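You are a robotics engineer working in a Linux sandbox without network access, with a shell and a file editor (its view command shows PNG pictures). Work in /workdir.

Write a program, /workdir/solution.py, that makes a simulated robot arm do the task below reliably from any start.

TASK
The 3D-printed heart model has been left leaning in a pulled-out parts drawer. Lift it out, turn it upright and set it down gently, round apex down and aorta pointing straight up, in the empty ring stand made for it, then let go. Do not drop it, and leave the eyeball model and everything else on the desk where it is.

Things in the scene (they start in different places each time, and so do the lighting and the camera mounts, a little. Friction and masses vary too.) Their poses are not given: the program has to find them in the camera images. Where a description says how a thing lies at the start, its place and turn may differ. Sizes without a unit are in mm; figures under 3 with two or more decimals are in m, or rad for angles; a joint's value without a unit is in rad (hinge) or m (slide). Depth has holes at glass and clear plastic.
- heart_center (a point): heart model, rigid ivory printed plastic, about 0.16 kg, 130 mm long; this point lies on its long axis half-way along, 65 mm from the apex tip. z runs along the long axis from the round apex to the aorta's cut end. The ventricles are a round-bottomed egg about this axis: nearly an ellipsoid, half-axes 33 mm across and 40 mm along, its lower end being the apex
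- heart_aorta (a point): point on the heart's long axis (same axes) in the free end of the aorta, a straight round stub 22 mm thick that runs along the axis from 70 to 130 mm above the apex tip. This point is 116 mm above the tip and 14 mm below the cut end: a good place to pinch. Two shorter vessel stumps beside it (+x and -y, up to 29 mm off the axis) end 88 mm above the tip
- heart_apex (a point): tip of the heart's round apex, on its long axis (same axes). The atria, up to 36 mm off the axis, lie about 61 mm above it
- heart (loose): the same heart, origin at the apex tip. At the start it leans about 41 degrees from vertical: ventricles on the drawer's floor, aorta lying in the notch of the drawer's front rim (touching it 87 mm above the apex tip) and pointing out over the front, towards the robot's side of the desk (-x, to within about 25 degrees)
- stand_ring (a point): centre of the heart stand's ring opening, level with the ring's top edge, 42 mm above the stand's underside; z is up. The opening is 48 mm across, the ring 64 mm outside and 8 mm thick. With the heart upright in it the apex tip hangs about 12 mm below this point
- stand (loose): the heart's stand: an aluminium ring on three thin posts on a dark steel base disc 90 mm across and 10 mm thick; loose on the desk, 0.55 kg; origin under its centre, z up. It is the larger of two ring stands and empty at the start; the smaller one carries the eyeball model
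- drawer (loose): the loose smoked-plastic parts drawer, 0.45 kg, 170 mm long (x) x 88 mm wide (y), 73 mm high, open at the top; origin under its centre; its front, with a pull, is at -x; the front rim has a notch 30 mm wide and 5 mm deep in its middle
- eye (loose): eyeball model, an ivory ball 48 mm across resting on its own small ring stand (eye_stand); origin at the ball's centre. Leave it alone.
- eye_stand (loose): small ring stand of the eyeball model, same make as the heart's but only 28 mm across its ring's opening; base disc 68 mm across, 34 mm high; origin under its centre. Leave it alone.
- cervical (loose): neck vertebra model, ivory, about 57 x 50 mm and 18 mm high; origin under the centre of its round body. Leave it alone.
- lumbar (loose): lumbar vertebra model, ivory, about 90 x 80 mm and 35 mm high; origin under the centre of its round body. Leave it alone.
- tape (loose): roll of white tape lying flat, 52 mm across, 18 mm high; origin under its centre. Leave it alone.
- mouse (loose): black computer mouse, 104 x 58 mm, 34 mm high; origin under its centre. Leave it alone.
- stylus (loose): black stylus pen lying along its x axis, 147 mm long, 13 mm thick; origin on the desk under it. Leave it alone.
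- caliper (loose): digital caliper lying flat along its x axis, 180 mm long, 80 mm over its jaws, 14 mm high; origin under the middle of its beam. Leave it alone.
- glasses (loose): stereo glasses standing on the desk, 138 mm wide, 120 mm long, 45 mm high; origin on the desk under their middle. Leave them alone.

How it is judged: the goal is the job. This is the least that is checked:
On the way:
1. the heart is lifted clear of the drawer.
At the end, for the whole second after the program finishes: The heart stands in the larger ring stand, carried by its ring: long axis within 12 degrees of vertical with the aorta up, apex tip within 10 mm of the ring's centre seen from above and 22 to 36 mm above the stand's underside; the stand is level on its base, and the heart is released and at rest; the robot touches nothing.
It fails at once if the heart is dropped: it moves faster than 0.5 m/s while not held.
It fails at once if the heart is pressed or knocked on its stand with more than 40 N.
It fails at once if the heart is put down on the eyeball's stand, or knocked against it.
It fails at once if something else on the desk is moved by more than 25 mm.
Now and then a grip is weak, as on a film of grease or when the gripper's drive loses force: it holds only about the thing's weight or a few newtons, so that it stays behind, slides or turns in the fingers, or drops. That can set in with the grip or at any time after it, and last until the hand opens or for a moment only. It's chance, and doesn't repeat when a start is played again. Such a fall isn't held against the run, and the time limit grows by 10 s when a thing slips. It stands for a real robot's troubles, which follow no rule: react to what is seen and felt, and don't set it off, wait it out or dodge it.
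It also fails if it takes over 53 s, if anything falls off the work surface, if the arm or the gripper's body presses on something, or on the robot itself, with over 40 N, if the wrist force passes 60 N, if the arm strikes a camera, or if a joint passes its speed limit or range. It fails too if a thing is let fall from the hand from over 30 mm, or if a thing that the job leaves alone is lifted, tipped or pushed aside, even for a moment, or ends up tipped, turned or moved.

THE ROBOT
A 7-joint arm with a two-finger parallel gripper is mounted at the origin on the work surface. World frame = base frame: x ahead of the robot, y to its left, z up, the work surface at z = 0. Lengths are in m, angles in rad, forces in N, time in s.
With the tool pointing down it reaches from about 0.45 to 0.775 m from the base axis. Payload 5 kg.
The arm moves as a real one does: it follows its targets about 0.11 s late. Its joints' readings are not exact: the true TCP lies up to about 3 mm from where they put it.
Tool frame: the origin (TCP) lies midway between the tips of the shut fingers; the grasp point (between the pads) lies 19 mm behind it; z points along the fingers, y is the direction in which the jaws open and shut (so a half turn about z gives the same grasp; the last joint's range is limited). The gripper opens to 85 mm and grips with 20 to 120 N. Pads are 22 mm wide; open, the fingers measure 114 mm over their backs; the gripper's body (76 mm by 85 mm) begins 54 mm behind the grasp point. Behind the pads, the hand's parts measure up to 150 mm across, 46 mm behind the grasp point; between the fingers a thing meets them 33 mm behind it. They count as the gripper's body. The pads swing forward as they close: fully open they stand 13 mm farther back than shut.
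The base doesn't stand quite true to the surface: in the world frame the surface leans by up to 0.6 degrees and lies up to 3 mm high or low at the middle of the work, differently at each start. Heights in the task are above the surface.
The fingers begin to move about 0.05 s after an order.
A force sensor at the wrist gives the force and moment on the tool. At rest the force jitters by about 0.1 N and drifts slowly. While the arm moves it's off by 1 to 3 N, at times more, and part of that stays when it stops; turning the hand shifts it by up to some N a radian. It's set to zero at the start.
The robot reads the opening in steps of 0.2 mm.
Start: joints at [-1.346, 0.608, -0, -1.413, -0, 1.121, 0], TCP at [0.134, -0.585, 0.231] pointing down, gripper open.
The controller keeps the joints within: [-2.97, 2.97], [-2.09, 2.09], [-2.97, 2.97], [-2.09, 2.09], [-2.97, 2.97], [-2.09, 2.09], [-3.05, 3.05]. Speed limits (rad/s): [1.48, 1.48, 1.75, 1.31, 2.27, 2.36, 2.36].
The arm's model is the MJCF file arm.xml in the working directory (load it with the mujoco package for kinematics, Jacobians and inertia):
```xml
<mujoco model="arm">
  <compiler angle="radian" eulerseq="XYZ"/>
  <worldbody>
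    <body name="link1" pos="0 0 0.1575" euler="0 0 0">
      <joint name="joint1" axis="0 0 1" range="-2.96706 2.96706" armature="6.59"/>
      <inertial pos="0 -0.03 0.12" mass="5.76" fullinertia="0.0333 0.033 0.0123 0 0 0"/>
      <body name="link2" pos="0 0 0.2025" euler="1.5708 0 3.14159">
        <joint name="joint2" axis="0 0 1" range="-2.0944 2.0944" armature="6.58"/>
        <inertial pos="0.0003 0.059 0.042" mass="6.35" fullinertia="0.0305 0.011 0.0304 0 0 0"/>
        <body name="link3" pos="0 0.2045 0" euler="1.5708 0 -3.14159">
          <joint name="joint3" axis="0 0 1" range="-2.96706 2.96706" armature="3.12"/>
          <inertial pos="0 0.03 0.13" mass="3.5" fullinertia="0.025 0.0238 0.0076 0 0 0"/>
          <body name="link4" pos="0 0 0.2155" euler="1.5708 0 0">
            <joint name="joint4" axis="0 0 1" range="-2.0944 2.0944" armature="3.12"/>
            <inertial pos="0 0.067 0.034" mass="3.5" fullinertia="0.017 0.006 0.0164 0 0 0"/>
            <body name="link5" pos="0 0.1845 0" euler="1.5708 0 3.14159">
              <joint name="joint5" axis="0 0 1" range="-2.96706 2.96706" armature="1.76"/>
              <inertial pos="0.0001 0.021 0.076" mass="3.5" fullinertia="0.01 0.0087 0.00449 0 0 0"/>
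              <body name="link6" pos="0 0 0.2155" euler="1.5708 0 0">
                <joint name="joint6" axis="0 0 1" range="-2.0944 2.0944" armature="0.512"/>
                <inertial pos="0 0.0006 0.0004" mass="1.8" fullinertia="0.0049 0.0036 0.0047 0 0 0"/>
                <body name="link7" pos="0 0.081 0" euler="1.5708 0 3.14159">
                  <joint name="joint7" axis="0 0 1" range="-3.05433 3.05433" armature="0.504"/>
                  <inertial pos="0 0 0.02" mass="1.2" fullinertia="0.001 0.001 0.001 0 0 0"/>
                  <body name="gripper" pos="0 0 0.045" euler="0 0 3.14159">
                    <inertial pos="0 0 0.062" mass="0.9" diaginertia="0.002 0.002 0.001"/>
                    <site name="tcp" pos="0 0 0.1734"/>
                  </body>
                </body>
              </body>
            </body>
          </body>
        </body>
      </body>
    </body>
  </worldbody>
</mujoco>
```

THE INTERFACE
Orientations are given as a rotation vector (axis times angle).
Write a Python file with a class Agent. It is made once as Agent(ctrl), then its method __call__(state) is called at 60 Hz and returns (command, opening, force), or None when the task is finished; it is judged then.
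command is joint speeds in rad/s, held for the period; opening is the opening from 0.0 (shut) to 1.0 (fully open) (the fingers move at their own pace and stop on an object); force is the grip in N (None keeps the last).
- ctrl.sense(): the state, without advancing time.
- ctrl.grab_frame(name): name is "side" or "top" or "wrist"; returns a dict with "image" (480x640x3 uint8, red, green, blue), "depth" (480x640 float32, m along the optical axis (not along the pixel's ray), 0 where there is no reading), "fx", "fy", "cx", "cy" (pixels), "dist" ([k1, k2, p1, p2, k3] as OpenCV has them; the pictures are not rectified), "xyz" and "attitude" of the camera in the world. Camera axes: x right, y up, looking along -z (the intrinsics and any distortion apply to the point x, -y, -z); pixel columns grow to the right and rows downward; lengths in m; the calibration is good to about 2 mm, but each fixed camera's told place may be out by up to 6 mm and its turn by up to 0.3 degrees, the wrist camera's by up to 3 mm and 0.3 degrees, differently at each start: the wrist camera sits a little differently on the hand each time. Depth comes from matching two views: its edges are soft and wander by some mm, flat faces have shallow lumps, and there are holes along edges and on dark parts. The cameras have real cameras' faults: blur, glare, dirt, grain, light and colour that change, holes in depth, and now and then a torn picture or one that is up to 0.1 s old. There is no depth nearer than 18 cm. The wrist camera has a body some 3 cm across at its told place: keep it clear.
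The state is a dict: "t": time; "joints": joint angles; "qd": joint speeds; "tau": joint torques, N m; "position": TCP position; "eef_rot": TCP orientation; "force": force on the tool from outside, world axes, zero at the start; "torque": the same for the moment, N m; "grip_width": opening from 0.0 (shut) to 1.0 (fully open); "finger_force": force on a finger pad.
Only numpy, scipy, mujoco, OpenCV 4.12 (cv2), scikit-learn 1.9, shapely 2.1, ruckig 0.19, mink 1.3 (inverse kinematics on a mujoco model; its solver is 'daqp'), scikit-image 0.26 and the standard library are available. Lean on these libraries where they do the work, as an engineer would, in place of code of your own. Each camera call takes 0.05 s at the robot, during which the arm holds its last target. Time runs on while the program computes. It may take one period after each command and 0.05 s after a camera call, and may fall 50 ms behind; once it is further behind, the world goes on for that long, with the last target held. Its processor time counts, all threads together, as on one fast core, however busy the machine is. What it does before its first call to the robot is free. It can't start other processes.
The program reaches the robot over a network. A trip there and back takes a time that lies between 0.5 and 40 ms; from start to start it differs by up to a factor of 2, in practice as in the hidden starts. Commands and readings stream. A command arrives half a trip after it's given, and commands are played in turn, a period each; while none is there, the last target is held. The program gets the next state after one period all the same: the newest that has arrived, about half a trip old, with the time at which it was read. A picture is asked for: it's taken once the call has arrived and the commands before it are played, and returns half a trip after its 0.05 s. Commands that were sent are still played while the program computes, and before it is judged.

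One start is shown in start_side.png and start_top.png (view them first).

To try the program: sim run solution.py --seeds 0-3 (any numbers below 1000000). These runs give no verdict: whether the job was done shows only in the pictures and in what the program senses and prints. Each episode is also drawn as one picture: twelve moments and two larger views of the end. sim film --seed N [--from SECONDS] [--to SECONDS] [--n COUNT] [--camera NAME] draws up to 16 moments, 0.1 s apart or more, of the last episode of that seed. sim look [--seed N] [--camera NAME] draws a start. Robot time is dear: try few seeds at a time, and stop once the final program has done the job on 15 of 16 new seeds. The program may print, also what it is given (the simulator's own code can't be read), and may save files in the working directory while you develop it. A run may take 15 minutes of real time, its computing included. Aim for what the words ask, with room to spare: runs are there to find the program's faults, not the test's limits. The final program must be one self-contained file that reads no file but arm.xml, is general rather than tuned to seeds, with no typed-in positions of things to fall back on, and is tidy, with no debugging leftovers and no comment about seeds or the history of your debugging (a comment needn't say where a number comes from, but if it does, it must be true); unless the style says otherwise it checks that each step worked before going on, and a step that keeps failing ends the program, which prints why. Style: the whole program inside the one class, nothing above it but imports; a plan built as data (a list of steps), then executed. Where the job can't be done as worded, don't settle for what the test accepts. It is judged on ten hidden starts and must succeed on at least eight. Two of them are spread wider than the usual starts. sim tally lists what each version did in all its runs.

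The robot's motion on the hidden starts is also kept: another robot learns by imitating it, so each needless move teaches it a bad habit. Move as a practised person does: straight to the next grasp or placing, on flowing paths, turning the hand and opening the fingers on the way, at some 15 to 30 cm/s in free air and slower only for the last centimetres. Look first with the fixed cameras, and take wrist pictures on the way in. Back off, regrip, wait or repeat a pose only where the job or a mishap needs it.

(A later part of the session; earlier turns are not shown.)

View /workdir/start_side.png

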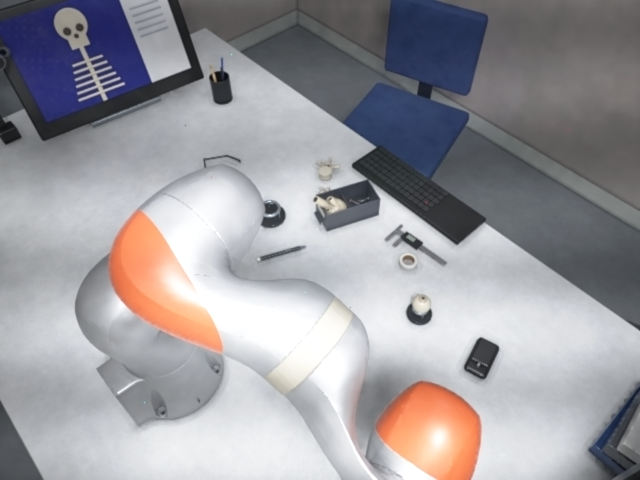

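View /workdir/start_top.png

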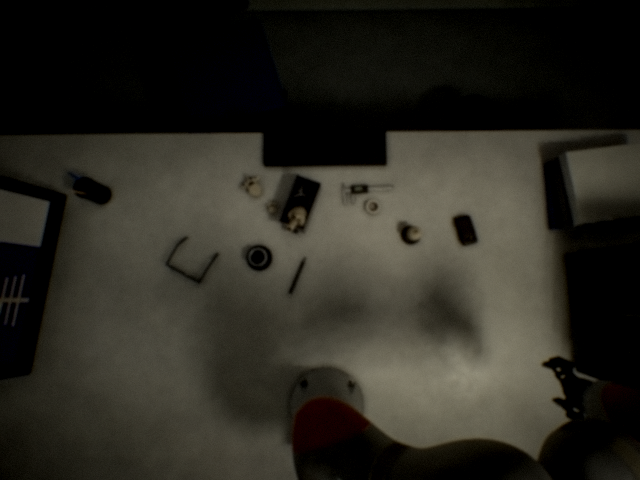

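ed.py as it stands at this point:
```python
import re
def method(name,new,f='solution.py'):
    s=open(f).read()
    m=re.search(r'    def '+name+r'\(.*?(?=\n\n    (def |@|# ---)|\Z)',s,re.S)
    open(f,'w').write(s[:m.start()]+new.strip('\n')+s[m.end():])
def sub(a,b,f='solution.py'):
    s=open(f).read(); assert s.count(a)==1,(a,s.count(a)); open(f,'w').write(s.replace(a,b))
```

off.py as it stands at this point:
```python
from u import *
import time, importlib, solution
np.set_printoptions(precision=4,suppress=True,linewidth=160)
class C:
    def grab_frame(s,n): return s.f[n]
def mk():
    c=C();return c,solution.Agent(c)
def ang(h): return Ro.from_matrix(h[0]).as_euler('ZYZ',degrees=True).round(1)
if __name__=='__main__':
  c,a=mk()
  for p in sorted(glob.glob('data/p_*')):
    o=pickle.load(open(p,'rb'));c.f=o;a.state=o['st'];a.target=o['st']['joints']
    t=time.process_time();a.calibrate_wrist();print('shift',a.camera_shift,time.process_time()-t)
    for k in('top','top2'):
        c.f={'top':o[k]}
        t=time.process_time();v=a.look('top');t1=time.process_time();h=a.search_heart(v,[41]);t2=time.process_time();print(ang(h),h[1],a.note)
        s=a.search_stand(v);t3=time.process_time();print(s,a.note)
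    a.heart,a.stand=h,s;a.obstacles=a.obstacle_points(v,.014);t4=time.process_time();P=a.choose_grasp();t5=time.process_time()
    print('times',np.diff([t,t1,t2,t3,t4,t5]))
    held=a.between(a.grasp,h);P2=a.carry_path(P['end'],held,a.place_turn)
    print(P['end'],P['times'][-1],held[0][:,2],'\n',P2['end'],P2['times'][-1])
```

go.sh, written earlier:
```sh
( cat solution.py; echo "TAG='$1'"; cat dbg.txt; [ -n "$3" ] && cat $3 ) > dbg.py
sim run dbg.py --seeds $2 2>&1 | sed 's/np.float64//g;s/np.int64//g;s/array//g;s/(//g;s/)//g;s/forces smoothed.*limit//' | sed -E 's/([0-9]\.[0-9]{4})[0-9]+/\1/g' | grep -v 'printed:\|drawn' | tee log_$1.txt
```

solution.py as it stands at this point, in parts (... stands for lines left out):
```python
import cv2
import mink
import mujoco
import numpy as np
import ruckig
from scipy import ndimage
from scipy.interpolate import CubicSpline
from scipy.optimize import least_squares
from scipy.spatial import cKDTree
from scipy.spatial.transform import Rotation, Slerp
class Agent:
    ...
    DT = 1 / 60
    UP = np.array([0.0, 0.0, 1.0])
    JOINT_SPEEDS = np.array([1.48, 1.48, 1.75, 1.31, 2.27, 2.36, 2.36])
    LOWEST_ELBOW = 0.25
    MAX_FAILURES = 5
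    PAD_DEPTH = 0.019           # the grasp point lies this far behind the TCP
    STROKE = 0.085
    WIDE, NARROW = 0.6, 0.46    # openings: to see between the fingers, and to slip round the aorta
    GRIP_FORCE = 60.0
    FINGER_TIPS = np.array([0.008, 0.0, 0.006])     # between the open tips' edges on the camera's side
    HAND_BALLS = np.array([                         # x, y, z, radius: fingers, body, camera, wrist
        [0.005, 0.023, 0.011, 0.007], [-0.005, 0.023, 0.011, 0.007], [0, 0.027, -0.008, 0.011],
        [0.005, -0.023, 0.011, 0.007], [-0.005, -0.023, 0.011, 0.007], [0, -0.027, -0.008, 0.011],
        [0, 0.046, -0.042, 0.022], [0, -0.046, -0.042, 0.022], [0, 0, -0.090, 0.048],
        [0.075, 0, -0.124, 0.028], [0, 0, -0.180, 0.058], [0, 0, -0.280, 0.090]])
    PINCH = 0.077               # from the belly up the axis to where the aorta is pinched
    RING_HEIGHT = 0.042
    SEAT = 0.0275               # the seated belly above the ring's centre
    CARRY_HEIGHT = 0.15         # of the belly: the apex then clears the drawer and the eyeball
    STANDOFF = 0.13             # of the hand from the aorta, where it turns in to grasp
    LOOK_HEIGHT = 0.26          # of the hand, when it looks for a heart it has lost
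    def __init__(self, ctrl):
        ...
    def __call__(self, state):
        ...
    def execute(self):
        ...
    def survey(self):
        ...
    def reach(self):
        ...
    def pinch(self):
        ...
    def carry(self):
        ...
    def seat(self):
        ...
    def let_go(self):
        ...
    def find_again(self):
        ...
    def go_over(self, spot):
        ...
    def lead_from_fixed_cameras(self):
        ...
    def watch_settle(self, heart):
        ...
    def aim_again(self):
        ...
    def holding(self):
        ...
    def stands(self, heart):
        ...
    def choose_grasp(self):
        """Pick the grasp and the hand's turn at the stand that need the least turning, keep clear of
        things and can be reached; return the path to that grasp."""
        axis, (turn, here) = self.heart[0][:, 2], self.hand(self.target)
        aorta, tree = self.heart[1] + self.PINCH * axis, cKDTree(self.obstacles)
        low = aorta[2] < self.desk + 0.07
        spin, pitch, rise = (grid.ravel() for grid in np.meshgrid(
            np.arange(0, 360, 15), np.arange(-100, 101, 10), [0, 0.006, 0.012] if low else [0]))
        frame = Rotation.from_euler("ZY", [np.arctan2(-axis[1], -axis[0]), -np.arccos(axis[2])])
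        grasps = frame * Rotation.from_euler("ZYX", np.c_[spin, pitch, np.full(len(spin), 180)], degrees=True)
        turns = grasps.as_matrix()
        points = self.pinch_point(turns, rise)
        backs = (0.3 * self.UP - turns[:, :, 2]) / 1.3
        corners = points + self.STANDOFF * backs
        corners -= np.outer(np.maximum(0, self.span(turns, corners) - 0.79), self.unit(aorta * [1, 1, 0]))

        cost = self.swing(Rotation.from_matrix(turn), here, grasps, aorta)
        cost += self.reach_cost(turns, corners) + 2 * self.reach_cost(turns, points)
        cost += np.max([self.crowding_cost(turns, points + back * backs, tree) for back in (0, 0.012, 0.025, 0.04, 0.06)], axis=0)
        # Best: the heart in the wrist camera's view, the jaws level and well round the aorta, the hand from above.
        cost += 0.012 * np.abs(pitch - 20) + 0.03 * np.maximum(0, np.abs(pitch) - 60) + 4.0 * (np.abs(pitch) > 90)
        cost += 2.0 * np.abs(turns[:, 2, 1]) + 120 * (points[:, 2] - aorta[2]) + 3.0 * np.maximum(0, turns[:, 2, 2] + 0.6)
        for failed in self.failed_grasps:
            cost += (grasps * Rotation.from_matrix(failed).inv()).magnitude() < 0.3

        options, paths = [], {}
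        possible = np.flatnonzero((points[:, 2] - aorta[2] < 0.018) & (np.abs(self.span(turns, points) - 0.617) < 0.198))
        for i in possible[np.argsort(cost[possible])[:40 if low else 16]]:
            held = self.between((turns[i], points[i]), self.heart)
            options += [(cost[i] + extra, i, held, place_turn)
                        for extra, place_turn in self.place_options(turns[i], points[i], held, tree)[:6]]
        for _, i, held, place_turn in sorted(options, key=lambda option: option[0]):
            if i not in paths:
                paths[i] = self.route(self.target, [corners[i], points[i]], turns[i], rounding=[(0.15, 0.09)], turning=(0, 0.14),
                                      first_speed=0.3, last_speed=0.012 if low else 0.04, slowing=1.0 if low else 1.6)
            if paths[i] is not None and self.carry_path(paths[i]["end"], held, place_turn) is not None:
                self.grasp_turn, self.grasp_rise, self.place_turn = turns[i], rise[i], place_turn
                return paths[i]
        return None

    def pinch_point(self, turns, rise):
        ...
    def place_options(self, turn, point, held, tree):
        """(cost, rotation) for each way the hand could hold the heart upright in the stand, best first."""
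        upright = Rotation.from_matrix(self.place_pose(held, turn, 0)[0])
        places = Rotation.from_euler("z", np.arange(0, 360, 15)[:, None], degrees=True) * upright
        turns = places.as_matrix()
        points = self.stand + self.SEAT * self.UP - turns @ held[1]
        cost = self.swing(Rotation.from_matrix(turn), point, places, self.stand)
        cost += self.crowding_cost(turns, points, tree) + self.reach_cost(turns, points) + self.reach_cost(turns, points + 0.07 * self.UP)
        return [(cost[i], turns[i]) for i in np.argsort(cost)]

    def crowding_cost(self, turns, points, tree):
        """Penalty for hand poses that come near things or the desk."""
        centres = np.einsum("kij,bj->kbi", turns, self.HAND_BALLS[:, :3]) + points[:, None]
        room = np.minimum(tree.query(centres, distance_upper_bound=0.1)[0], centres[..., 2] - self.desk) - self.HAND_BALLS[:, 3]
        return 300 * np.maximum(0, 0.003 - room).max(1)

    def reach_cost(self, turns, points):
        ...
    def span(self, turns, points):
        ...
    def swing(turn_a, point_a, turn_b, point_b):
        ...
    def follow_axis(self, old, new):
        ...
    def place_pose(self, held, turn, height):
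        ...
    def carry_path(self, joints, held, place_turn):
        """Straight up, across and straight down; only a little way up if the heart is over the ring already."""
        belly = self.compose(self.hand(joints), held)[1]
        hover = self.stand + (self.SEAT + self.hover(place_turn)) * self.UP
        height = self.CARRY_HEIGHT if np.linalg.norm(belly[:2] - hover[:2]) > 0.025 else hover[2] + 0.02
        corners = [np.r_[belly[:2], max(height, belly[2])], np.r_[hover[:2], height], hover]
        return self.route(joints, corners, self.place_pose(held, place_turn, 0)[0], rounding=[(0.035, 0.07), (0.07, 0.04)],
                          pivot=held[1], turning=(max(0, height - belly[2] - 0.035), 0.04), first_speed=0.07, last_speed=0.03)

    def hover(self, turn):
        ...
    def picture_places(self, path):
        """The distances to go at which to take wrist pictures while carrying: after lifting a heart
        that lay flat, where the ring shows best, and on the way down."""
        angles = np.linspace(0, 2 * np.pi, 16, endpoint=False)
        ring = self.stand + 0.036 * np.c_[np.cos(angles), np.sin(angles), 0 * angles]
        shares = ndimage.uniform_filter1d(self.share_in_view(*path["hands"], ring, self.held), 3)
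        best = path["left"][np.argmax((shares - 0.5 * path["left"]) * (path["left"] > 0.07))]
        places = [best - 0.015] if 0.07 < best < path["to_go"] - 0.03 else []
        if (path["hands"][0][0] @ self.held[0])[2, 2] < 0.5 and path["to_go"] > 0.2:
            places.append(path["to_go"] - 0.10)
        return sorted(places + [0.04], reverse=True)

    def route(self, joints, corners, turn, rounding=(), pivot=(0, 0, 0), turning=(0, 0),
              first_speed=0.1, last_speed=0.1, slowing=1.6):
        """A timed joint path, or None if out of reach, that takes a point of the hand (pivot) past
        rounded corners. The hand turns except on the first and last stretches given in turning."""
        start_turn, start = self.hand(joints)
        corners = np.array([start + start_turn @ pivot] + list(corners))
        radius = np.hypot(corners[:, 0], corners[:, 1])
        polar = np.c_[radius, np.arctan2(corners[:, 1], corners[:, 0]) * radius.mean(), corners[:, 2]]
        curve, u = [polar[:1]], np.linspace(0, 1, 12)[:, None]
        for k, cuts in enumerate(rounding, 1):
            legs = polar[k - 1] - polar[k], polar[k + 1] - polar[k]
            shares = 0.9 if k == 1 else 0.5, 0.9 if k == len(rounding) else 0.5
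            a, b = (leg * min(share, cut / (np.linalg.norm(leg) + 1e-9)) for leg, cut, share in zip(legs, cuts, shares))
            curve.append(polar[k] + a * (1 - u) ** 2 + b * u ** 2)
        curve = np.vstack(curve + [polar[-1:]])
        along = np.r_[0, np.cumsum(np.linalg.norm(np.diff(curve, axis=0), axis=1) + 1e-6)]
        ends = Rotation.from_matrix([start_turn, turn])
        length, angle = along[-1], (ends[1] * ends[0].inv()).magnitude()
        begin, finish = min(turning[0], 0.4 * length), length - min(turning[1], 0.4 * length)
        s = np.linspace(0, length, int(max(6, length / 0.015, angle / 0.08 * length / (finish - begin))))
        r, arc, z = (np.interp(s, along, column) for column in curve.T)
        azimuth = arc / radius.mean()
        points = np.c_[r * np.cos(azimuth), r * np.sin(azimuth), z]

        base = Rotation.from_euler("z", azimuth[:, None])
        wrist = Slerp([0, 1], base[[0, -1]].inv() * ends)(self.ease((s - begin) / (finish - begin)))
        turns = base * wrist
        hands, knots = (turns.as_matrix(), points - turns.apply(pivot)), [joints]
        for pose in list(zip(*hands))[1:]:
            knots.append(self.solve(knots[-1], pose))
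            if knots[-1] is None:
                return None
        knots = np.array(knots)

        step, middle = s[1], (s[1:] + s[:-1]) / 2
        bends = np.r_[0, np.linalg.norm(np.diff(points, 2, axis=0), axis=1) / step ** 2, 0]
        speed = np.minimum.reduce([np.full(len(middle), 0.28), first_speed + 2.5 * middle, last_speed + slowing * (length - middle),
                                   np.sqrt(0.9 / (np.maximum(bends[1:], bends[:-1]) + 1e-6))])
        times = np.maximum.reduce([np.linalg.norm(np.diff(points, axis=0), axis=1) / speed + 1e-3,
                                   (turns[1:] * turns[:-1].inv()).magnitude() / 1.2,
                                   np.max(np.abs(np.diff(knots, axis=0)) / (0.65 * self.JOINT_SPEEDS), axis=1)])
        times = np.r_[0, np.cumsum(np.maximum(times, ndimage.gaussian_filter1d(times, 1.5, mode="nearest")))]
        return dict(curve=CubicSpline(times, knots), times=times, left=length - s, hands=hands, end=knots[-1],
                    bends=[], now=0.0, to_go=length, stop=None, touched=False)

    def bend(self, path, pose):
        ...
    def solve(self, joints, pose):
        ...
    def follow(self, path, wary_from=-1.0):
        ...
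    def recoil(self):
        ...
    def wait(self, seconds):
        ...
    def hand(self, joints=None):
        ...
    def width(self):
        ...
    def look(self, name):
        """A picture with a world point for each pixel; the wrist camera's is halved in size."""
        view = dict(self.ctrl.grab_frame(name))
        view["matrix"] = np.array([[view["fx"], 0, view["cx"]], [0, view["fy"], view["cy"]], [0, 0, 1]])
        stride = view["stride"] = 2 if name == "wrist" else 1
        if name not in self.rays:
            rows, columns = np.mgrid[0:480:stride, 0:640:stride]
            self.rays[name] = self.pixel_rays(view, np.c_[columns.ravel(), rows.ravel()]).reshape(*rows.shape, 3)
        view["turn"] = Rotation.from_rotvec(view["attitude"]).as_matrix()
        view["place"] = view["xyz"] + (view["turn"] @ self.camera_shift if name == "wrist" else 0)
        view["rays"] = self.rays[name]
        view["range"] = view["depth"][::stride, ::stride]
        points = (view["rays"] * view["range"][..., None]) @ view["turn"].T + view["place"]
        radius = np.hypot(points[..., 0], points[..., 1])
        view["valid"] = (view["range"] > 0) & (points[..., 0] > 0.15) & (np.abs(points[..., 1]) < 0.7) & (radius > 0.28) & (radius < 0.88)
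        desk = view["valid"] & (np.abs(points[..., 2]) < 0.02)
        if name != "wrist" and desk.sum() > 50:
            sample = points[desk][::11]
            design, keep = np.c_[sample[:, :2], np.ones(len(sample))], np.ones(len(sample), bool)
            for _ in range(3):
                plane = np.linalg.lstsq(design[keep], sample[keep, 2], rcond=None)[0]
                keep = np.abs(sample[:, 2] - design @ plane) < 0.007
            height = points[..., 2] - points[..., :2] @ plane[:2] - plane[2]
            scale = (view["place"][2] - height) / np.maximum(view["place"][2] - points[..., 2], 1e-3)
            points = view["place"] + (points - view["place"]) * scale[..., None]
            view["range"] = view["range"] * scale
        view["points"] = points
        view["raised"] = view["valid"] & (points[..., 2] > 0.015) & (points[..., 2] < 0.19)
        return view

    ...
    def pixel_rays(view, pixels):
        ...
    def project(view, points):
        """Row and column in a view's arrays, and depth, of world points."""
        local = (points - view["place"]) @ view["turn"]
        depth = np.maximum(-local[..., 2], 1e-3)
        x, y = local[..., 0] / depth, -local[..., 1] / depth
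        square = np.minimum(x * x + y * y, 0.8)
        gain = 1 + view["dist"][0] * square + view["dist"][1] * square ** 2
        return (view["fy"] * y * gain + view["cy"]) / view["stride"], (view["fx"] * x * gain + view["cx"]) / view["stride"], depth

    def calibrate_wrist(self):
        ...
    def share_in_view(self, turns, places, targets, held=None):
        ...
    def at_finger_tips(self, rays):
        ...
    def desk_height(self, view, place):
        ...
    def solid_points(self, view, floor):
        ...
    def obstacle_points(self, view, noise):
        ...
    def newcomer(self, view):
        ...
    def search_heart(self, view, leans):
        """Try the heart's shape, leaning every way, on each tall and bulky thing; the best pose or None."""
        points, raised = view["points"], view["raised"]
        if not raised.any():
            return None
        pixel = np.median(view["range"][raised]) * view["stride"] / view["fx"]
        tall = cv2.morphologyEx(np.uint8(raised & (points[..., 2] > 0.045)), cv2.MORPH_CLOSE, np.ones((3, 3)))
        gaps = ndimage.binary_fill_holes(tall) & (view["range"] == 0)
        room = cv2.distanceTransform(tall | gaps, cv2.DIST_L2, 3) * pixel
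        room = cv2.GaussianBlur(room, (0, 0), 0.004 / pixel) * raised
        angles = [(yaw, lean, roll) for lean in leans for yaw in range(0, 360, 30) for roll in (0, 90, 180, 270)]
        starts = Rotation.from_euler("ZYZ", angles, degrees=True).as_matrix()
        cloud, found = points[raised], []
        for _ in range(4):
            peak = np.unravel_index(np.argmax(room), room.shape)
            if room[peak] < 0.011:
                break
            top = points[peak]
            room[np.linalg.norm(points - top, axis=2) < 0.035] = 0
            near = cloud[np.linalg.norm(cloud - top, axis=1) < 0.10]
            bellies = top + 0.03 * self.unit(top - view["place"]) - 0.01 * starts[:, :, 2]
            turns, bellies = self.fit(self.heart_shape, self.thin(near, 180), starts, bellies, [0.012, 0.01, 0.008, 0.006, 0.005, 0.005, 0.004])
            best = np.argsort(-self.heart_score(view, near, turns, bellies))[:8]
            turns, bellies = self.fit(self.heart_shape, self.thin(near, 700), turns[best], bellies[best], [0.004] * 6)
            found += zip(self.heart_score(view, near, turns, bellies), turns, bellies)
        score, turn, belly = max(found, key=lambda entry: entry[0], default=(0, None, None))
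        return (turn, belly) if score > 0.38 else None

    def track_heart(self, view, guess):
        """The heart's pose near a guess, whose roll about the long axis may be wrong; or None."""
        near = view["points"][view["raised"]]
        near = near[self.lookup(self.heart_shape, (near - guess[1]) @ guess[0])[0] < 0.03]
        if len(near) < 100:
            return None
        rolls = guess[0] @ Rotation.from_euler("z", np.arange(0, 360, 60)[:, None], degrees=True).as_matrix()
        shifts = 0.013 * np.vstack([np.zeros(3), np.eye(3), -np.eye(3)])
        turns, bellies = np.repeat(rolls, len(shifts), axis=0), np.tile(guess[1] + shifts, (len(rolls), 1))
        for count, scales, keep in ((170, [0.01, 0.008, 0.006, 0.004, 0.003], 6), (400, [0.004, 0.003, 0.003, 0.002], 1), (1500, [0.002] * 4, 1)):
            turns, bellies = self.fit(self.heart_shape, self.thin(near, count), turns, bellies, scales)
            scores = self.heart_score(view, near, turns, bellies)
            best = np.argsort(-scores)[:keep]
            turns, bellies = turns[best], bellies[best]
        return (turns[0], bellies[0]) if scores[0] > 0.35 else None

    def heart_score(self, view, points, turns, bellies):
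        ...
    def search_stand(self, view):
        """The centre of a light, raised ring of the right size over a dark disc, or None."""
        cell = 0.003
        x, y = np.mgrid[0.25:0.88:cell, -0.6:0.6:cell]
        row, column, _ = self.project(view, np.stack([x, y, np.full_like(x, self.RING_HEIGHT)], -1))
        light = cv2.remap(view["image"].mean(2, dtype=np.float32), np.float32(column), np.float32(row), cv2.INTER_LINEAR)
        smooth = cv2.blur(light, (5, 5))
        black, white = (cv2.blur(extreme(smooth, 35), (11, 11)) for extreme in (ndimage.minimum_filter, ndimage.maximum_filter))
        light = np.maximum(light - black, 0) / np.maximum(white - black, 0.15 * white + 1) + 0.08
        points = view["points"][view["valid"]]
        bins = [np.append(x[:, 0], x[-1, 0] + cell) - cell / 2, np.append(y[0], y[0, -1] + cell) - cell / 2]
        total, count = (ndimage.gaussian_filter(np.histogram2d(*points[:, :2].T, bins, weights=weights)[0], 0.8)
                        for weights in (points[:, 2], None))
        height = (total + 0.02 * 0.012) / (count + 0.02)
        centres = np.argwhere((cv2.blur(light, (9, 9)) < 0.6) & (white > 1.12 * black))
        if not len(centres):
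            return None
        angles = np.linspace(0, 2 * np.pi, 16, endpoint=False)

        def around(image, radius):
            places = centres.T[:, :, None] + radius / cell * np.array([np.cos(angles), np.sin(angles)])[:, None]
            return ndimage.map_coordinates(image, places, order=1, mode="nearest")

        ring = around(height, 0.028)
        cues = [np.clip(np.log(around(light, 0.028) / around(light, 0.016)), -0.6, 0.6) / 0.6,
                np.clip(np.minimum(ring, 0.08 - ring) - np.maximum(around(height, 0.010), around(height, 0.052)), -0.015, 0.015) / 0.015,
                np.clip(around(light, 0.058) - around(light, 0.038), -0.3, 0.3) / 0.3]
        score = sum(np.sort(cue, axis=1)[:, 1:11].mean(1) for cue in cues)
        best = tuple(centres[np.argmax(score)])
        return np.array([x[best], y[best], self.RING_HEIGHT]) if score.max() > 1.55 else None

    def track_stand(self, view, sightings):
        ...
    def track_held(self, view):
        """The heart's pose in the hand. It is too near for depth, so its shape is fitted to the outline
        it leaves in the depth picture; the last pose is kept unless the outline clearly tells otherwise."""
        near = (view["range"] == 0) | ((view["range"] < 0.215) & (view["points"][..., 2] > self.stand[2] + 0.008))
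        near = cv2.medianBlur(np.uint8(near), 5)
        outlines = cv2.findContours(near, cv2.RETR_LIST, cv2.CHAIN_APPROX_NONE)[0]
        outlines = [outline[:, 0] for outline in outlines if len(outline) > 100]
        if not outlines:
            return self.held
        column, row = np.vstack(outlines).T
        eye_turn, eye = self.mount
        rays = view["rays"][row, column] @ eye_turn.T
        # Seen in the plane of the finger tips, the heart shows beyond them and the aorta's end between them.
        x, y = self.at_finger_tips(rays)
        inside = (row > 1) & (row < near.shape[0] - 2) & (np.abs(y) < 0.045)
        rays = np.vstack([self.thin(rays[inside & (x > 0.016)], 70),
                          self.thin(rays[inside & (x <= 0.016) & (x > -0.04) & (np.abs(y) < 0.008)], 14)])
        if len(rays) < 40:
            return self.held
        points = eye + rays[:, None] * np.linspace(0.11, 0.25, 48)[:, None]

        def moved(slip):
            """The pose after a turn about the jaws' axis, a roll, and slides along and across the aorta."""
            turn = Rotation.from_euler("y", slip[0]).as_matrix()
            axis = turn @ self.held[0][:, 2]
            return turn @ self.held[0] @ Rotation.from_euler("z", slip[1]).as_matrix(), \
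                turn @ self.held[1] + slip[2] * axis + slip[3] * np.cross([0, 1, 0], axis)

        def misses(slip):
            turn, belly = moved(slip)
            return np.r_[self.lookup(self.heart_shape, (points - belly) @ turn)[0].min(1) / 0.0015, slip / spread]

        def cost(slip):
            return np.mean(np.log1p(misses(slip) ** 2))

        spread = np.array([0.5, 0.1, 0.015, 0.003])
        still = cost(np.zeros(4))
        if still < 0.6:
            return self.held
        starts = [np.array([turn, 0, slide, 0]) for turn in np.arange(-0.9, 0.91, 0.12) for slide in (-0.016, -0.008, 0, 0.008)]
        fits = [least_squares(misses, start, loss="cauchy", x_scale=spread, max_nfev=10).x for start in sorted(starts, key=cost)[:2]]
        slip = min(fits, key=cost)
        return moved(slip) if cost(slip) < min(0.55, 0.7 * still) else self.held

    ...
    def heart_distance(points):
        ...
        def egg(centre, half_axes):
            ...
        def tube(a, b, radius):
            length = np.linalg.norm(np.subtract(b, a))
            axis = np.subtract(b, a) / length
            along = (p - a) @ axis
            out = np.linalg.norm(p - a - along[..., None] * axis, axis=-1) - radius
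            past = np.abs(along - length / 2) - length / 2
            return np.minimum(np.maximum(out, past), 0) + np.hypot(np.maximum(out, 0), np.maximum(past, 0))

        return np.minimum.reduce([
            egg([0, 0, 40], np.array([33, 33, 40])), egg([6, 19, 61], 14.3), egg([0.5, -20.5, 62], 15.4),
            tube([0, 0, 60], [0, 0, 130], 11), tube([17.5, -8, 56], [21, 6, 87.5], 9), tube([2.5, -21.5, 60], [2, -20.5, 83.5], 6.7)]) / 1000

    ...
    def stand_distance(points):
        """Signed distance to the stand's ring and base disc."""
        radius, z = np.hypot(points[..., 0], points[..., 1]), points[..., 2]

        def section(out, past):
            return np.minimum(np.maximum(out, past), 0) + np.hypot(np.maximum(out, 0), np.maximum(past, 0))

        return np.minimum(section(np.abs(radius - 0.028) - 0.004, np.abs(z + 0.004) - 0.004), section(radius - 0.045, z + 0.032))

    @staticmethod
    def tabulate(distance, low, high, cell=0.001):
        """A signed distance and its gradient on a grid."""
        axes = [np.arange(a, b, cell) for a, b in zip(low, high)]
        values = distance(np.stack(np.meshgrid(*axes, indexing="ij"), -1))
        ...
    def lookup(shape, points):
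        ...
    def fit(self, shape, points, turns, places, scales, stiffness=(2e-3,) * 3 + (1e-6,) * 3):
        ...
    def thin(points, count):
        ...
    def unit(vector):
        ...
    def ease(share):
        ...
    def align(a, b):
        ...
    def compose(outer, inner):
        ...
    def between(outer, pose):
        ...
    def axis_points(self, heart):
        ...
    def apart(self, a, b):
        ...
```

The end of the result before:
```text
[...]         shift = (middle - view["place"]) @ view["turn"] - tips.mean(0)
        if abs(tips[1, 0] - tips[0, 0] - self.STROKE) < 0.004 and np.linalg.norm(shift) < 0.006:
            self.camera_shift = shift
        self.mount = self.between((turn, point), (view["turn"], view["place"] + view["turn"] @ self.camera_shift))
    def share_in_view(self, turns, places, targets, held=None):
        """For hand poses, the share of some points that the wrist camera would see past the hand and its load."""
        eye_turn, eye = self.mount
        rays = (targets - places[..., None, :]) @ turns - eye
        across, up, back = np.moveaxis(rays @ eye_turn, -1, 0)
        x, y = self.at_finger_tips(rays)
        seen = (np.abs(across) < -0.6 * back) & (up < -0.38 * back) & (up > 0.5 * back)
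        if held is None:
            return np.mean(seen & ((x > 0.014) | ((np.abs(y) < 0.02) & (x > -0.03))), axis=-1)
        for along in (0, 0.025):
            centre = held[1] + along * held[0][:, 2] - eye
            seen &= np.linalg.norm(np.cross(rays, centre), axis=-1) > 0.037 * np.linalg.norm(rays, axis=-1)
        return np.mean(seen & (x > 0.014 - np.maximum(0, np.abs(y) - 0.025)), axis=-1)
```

```bash
cd /workdir; cat > e15.py <<'E'
from ed import *
sub('''        best = path["left"][np.argmax((shares - 0.5 * path["left"]) * (path["left"] > 0.07))]
        places = [best - 0.015] if 0.07 < best < path["to_go"] - 0.03 else []
''','''        worth = (shares - 0.5 * path["left"]) * (path["left"] > 0.07) * (path["left"] < path["to_go"] - 0.07)
        places = [path["left"][np.argmax(worth)] - 0.015] if worth.max() > 0 else []
''')
sub('''        cost += np.max([self.crowding_cost(turns, points + back * backs, tree) for back in (0, 0.012, 0.025, 0.04, 0.06)], axis=0)
''','''        way_in = (points + back * backs for back in (0, 0.012, 0.025, 0.04, 0.06))
        cost += np.max([self.crowding_cost(turns, places, tree) for places in way_in], axis=0)
''')
sub('''rounding=[(0.15, 0.09)], turning=(0, 0.14),
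                                      first_speed=0.3, last_speed=0.012 if low else 0.04, slowing=1.0 if low else 1.6)''','''rounding=[(0.15, 0.09)],
                                      turning=(0, 0.14), first_speed=0.3,
                                      last_speed=0.012 if low else 0.04, slowing=1.0 if low else 1.6)''')
sub('''(turn), point, places, self.stand)
        cost += self.crowding_cost(turns, points, tree) + self''','''(turn), point, places, self.stand) + self.crowding_cost(turns, points, tree)
        cost += self''')
sub('''centres[..., 2] - self.desk) - self.HAND_BALLS[:, 3]
        return 300 * np.maximum(0, 0.003 - room).max(1)''','''centres[..., 2] - self.desk)
        return 300 * np.maximum(0, 0.003 + self.HAND_BALLS[:, 3] - room).max(1)''')
sub('''0)[0], rounding=[(0.035, 0.07), (0.07, 0.04)],
                          pivot=held[1], turning=''','''0)[0],
                          rounding=[(0.035, 0.07), (0.07, 0.04)], pivot=held[1],
                          turning=''')
sub('''first_speed + 2.5 * middle, last_speed + slowing * (length - middle),
''','''first_speed + 2.5 * middle,
                                   last_speed + slowing * (length - middle),
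''')
sub('''        view["valid"] = (view["range"] > 0) & (points[..., 0] > 0.15) & (np.abs(points[..., 1]) < 0.7) & (radius > 0.28) & (radius < 0.88)
''','''        in_reach = (points[..., 0] > 0.15) & (np.abs(points[..., 1]) < 0.7) & (radius > 0.28) & (radius < 0.88)
        view["valid"] = (view["range"] > 0) & in_reach
''')
sub('''        return (view["fy"] * y * gain + view["cy"]) / view["stride"], (view["fx"] * x * gain + view["cx"]) / view["stride"], depth''','''        row, column = view["fy"] * y * gain + view["cy"], view["fx"] * x * gain + view["cx"]
        return row / view["stride"], column / view["stride"], depth''')
sub("starts, bellies, [0.012,","starts, bellies,\n                                      [0.012,")
sub('''        for count, scales, keep in ((170, [0.01, 0.008, 0.006, 0.004, 0.003], 6), (400, [0.004, 0.003, 0.003, 0.002], 1), (1500, [0.002] * 4, 1)):''','''        for count, scales, keep in ((170, [0.01, 0.008, 0.006, 0.004, 0.003], 6),
                                    (400, [0.004, 0.003, 0.003, 0.002], 1), (1500, [0.002] * 4, 1)):''')
sub("(11, 11)) for extreme","(11, 11))\n                        for extreme")
sub('''        ring = around(height, 0.028)
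''','''        ring, beside = around(height, 0.028), np.maximum(around(height, 0.010), around(height, 0.052))
''')
sub("- np.maximum(around(height, 0.010), around(height, 0.052)), -0.015","- beside, -0.015")
sub("slide, 0]) for turn","slide, 0])\n                  for turn")
sub("max_nfev=10).x for start","max_nfev=10).x\n                for start")
sub("9), tube([2.5,","9),\n            tube([2.5,")
sub("- 0.004), section(radius","- 0.004),\n                          section(radius")
sub('''        turns = base * wrist
''','''        turns = base * wrist
''')
sub('''        bends = np.r_[0, np.linalg''','''        curvature = np.r_[0, np.linalg''')
sub("np.maximum(bends[1:], bends[:-1])","np.maximum(curvature[1:], curvature[:-1])")
E
python e15.py; awk 'length>125' solution.py; sim run solution.py --seeds 100-107 | sed 's/(forces smoothed.*limit)//' | grep -v printed
```

```text
seed 100: ran (15.0 s, 0.24 s of it while the program computed)
  peaks : {'wrist_N': 9.04, 'joint_speed': 0.4}
    13.6 s: the heart stands in its ring, 0.9 degrees from vertical.
seed 101: ran (11.09 s, 0.28 s of it while the program computed)
  peaks : {'wrist_N': 7.69, 'joint_speed': 0.59}
    9.7 s: the heart stands in its ring, 4.3 degrees from vertical.
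seed 102: ran (11.87 s, 0.28 s of it while the program computed)
  peaks : {'wrist_N': 7.25, 'joint_speed': 0.65}
    10.5 s: the heart stands in its ring, 0.3 degrees from vertical.
seed 103: ran (14.94 s, 0.28 s of it while the program computed)
  peaks : {'wrist_N': 7.77, 'joint_speed': 0.41}
    13.6 s: the heart stands in its ring, 0.2 degrees from vertical.
seed 104: ran (13.56 s, 0.3 s of it while the program computed)
  peaks : {'wrist_N': 9.51, 'joint_speed': 0.64}
    12.2 s: the heart stands in its ring, 0.3 degrees from vertical.
seed 105: ran (11.52 s, 0.23 s of it while the program computed)
  peaks : {'wrist_N': 8.33, 'joint_speed': 0.48}
    10.2 s: the heart stands in its ring, 0.2 degrees from vertical.
seed 106: ran (15.4 s, 0.29 s of it while the program computed)
  peaks : {'wrist_N': 7.86, 'joint_speed': 0.41}
    14.0 s: the heart stands in its ring, 0.9 degrees from vertical.
seed 107: ran (18.21 s, 0.35 s of it while the program computed)
  peaks : {'wrist_N': 6.18, 'joint_speed': 0.65}
    5.8 s: could not carry the heart to its stand: the heart slipped out of the fingers
    16.8 s: the heart stands in its ring, 0.3 degrees from vertical.
seed 100 drawn, picture: /workdir/pics/film_47_100.png
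seed 101 drawn, picture: /workdir/pics/film_47_101.png
seed 102 drawn, picture: /workdir/pics/film_47_102.png
seed 103 drawn, picture: /workdir/pics/film_47_103.png
seed 104 drawn, picture: /workdir/pics/film_47_104.png
seed 105 drawn, picture: /workdir/pics/film_47_105.png
seed 106 drawn, picture: /workdir/pics/film_47_106.png
seed 107 drawn, picture: /workdir/pics/film_47_107.png
8 run
```

```bash
cd /workdir; sim run solution.py --seeds 108-115 | sed 's/(forces smoothed.*limit)//' | grep -v 'printed\|drawn'; cat > m.py <<'E'
import cv2,glob,numpy as np,sys,os
r=[]
for s in range(int(sys.argv[1]),int(sys.argv[2])+1):
    p=max(glob.glob('pics/film_*_%d.png'%s),key=os.path.getmtime);im=cv2.imread(p)[675:];im=cv2.resize(im,None,fx=.66,fy=.66,interpolation=cv2.INTER_AREA);cv2.putText(im,str(s),(5,40),0,.8,(0,0,255),2);r.append(im)
cv2.imwrite(sys.argv[3],np.vstack([np.hstack(r[i:i+2]) for i in range(0,len(r),2)]))
E
python m.py 100 107 a.png; python m.py 108 115 b.png
```

View /workdir/a.png

View /workdir/b.png

View /workdir/pics/film_47_107.png

```text
seed 108: ran (12.23 s, 0.28 s of it while the program computed)
  peaks : {'wrist_N': 7.67, 'joint_speed': 0.65}
    10.9 s: the heart stands in its ring, 0.6 degrees from vertical.
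seed 109: ran (13.32 s, 0.24 s of it while the program computed)
  peaks : {'wrist_N': 5.24, 'joint_speed': 0.48}
    12.0 s: the heart stands in its ring, 2.8 degrees from vertical.
seed 110: ran (15.12 s, 0.2 s of it while the program computed)
  peaks : {'wrist_N': 8.14, 'joint_speed': 0.44}
    13.8 s: the heart stands in its ring, 0.8 degrees from vertical.
seed 111: ran (14.28 s, 0.29 s of it while the program computed)
  peaks : {'wrist_N': 8.7, 'joint_speed': 0.52}
    12.9 s: the heart stands in its ring, 0.5 degrees from vertical.
seed 112: ran (13.47 s, 0.3 s of it while the program computed)
  peaks : {'wrist_N': 8.38, 'joint_speed': 0.65}
    12.1 s: the heart stands in its ring, 0.3 degrees from vertical.
seed 113: ran (13.25 s, 0.24 s of it while the program computed)
  peaks : {'wrist_N': 6.69, 'joint_speed': 0.55}
    11.9 s: the heart stands in its ring, 0.4 degrees from vertical.
seed 114: ran (11.66 s, 0.28 s of it while the program computed)
  peaks : {'wrist_N': 8.53, 'joint_speed': 0.54}
    10.3 s: the heart stands in its ring, 0.6 degrees from vertical.
seed 115: ran (12.19 s, 0.33 s of it while the program computed)
  peaks : {'wrist_N': 9.58, 'joint_speed': 0.49}
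    10.8 s: the heart stands in its ring, 0.9 degrees from vertical.
8 run
```

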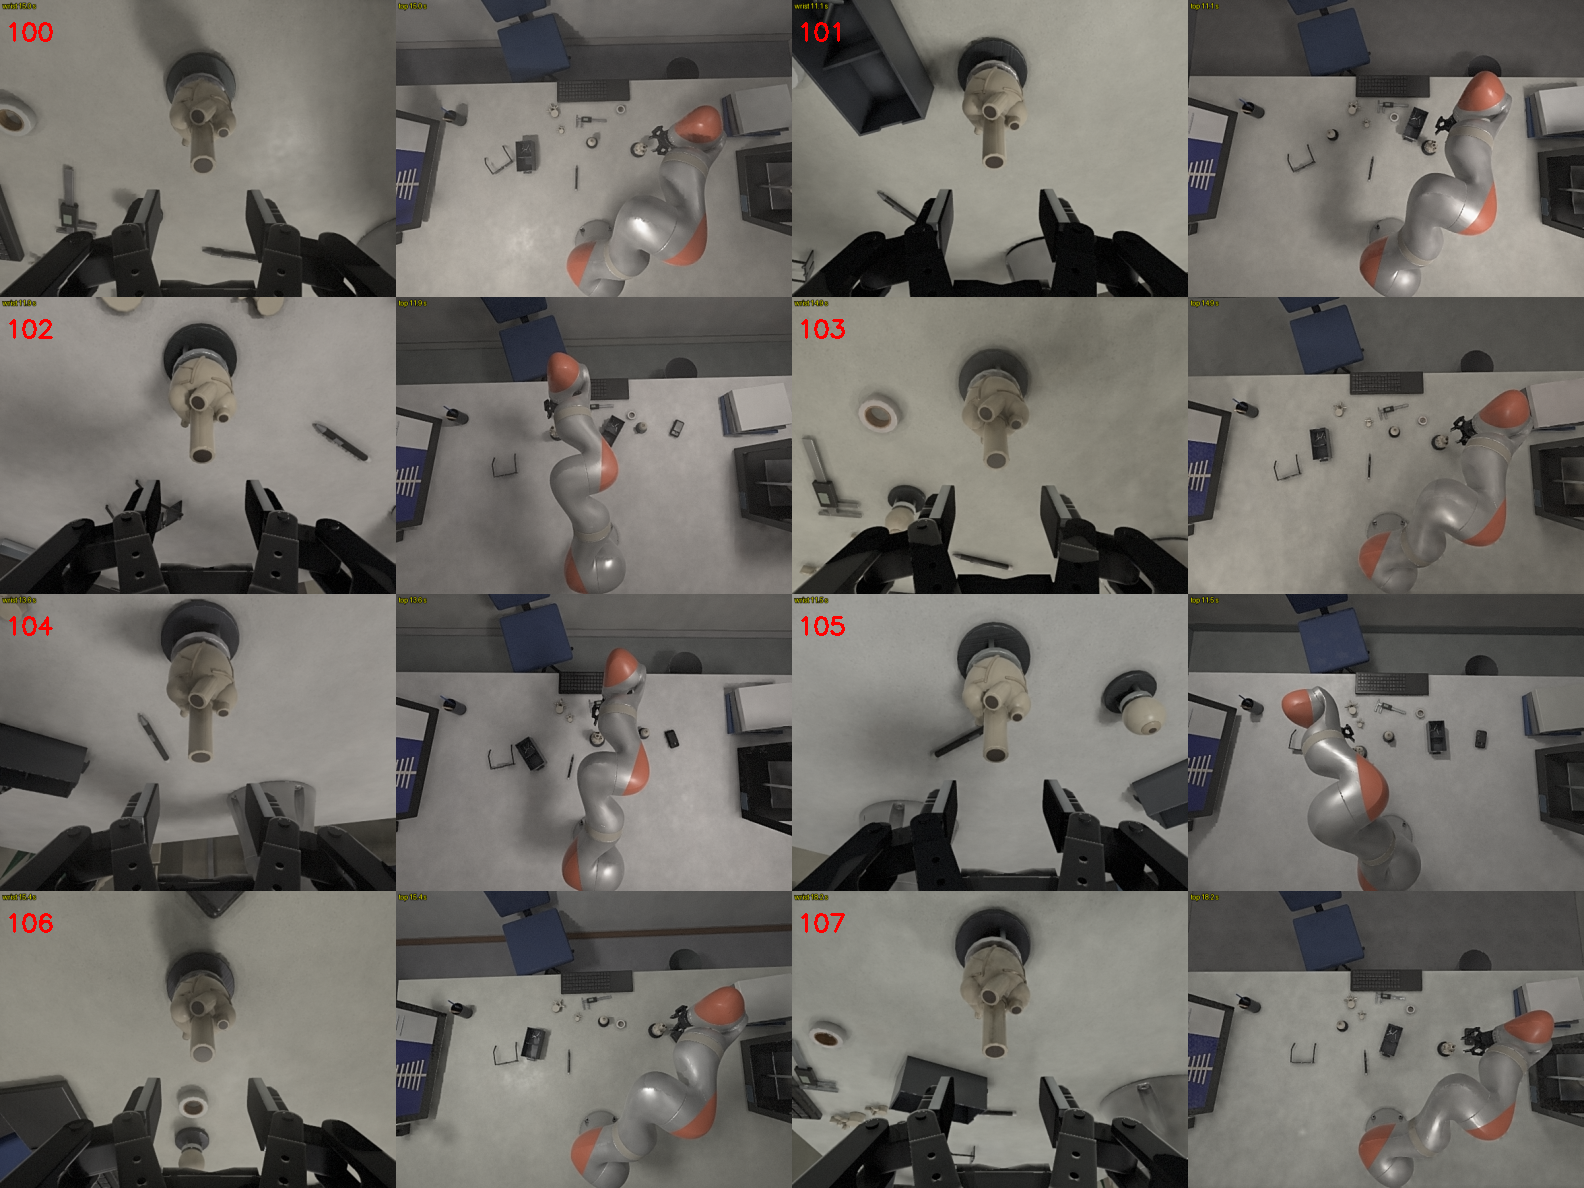

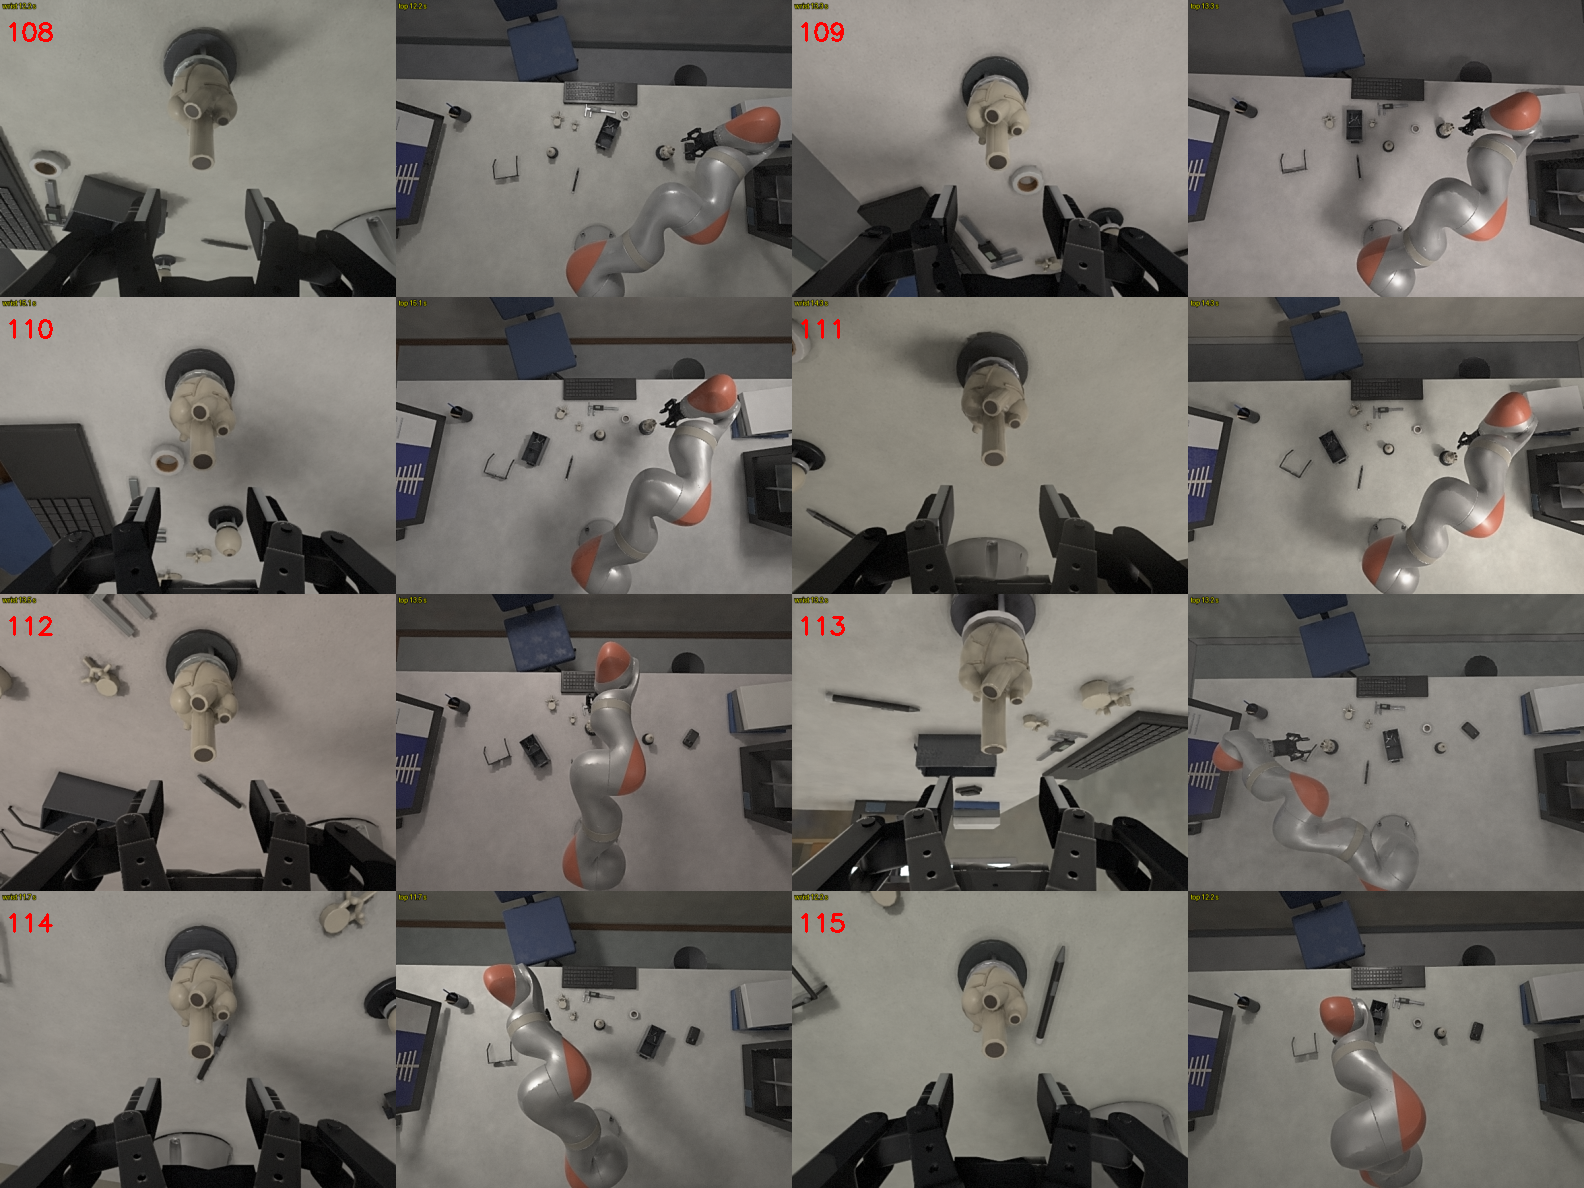

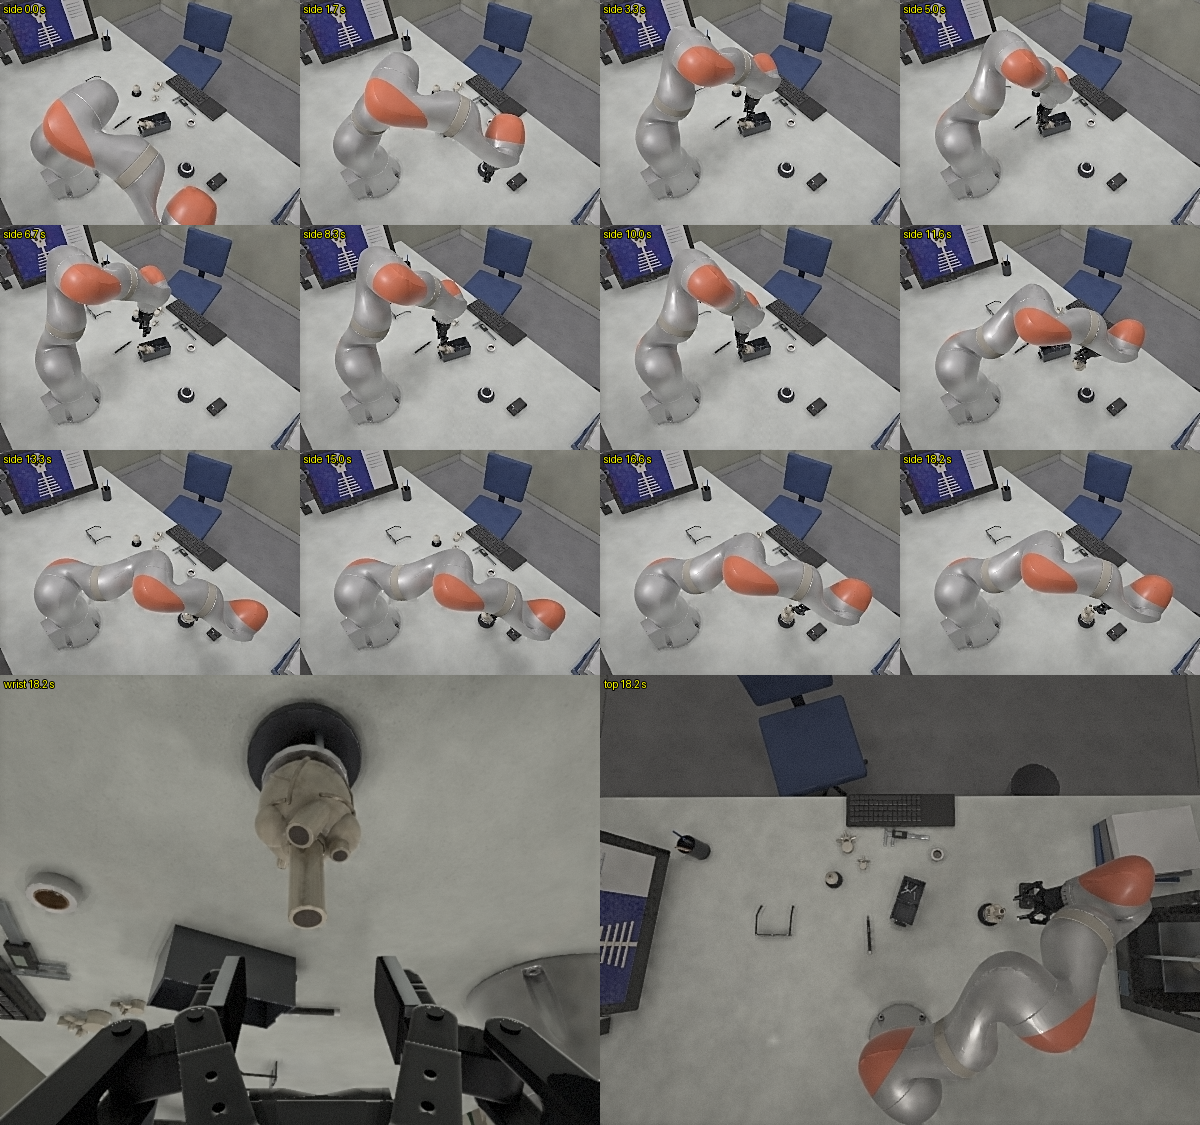

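```bash
cd /workdir; bash go.sh k 113,101 | grep -v search; cat > t9.py <<'E'
from off import *
from scipy.spatial import cKDTree
np.set_printoptions(precision=2,suppress=True,linewidth=160)
c,a=mk()
for p in sorted(glob.glob('data/r_k*')):
    fr,log=pickle.load(open(p,'rb'))
    for st,q,step in log:
        if np.linalg.norm(st['force'])>4.5: print(step[:5],round(st['t'],2),st['force'])
    P=cloud(fr[1])[fr[1]['depth']>0];T=P[(P[:,2]>.13)&(P[:,0]>.27)&(P[:,0]<1.2)&(abs(P[:,1])<1)]
    for sg in(1,-1):
        for x in np.arange(.25,.95,.1):
            Q=T[(sg*T[:,1]>.3)&(T[:,0]>x)&(T[:,0]<x+.1)]
            if len(Q)>30: y=np.percentile(sg*Q[:,1],3);print(sg,round(x,2),'nearest y',round(y,2),'z there',np.percentile(Q[sg*Q[:,1]<y+.04,2],[5,95]),'top',Q[:,2].max().round(2))
    w=np.array([a.hand(st['joints'])[1]-.28*a.hand(st['joints'])[0][:,2] for st,q,s in log if s[:3] in('car','sea','let')]);print('wrist',w[abs(w[:,1]).argmax()],cKDTree(T[abs(T[:,1])>.5]).query(w)[0].min())
E
python t9.py
```

```text
seed 113: stopped at 0.13 s: the program stopped with an error, or used up its computing time 0.13 s
  peaks : {'wrist_N': 0.03, 'joint_speed': 0.0}
    Traceback most recent call last:
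      File "/workdir/dbg.py", line 980, in __call__
        r=super.__call__st
      File "/workdir/dbg.py", line 82, in __call__
        speeds = nextself.running, None
      File "/workdir/dbg.py", line 94, in execute
        trouble = yield from step
                  ^^^^^^^^^^^^^^^^^
      File "/workdir/dbg.py", line 960, in g
        s.step=n; print'[%.2f] %s'%s.state['t'],n; r=yield from f; return r
                                                         ^^^^^^^^^^^^^^
      File "/workdir/dbg.py", line 114, in survey
                ~~~~~~~~~~~~~~~~~^^^^^^^^^^^^^^^^^
                                                                 ^^^^^^
    AttributeError: 'Agent' object has no attribute 'note'. Did you mean: 'route'?
    data/r_k_1799215326999.pkl
    [0.00] survey the desk
seed 101: stopped at 0.13 s: the program stopped with an error, or used up its computing time 0.13 s
  peaks : {'wrist_N': 0.02, 'joint_speed': 0.0}
    Traceback most recent call last:
      File "/workdir/dbg.py", line 980, in __call__
        r=super.__call__st
      File "/workdir/dbg.py", line 82, in __call__
        speeds = nextself.running, None
      File "/workdir/dbg.py", line 94, in execute
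        trouble = yield from step
                  ^^^^^^^^^^^^^^^^^
      File "/workdir/dbg.py", line 960, in g
        s.step=n; print'[%.2f] %s'%s.state['t'],n; r=yield from f; return r
                                                         ^^^^^^^^^^^^^^
      File "/workdir/dbg.py", line 114, in survey
                ~~~~~~~~~~~~~~~~~^^^^^^^^^^^^^^^^^
                                                                 ^^^^^^
    AttributeError: 'Agent' object has no attribute 'note'. Did you mean: 'route'?
    data/r_k_1799215326961.pkl
    [0.00] survey the desk
2 run
```

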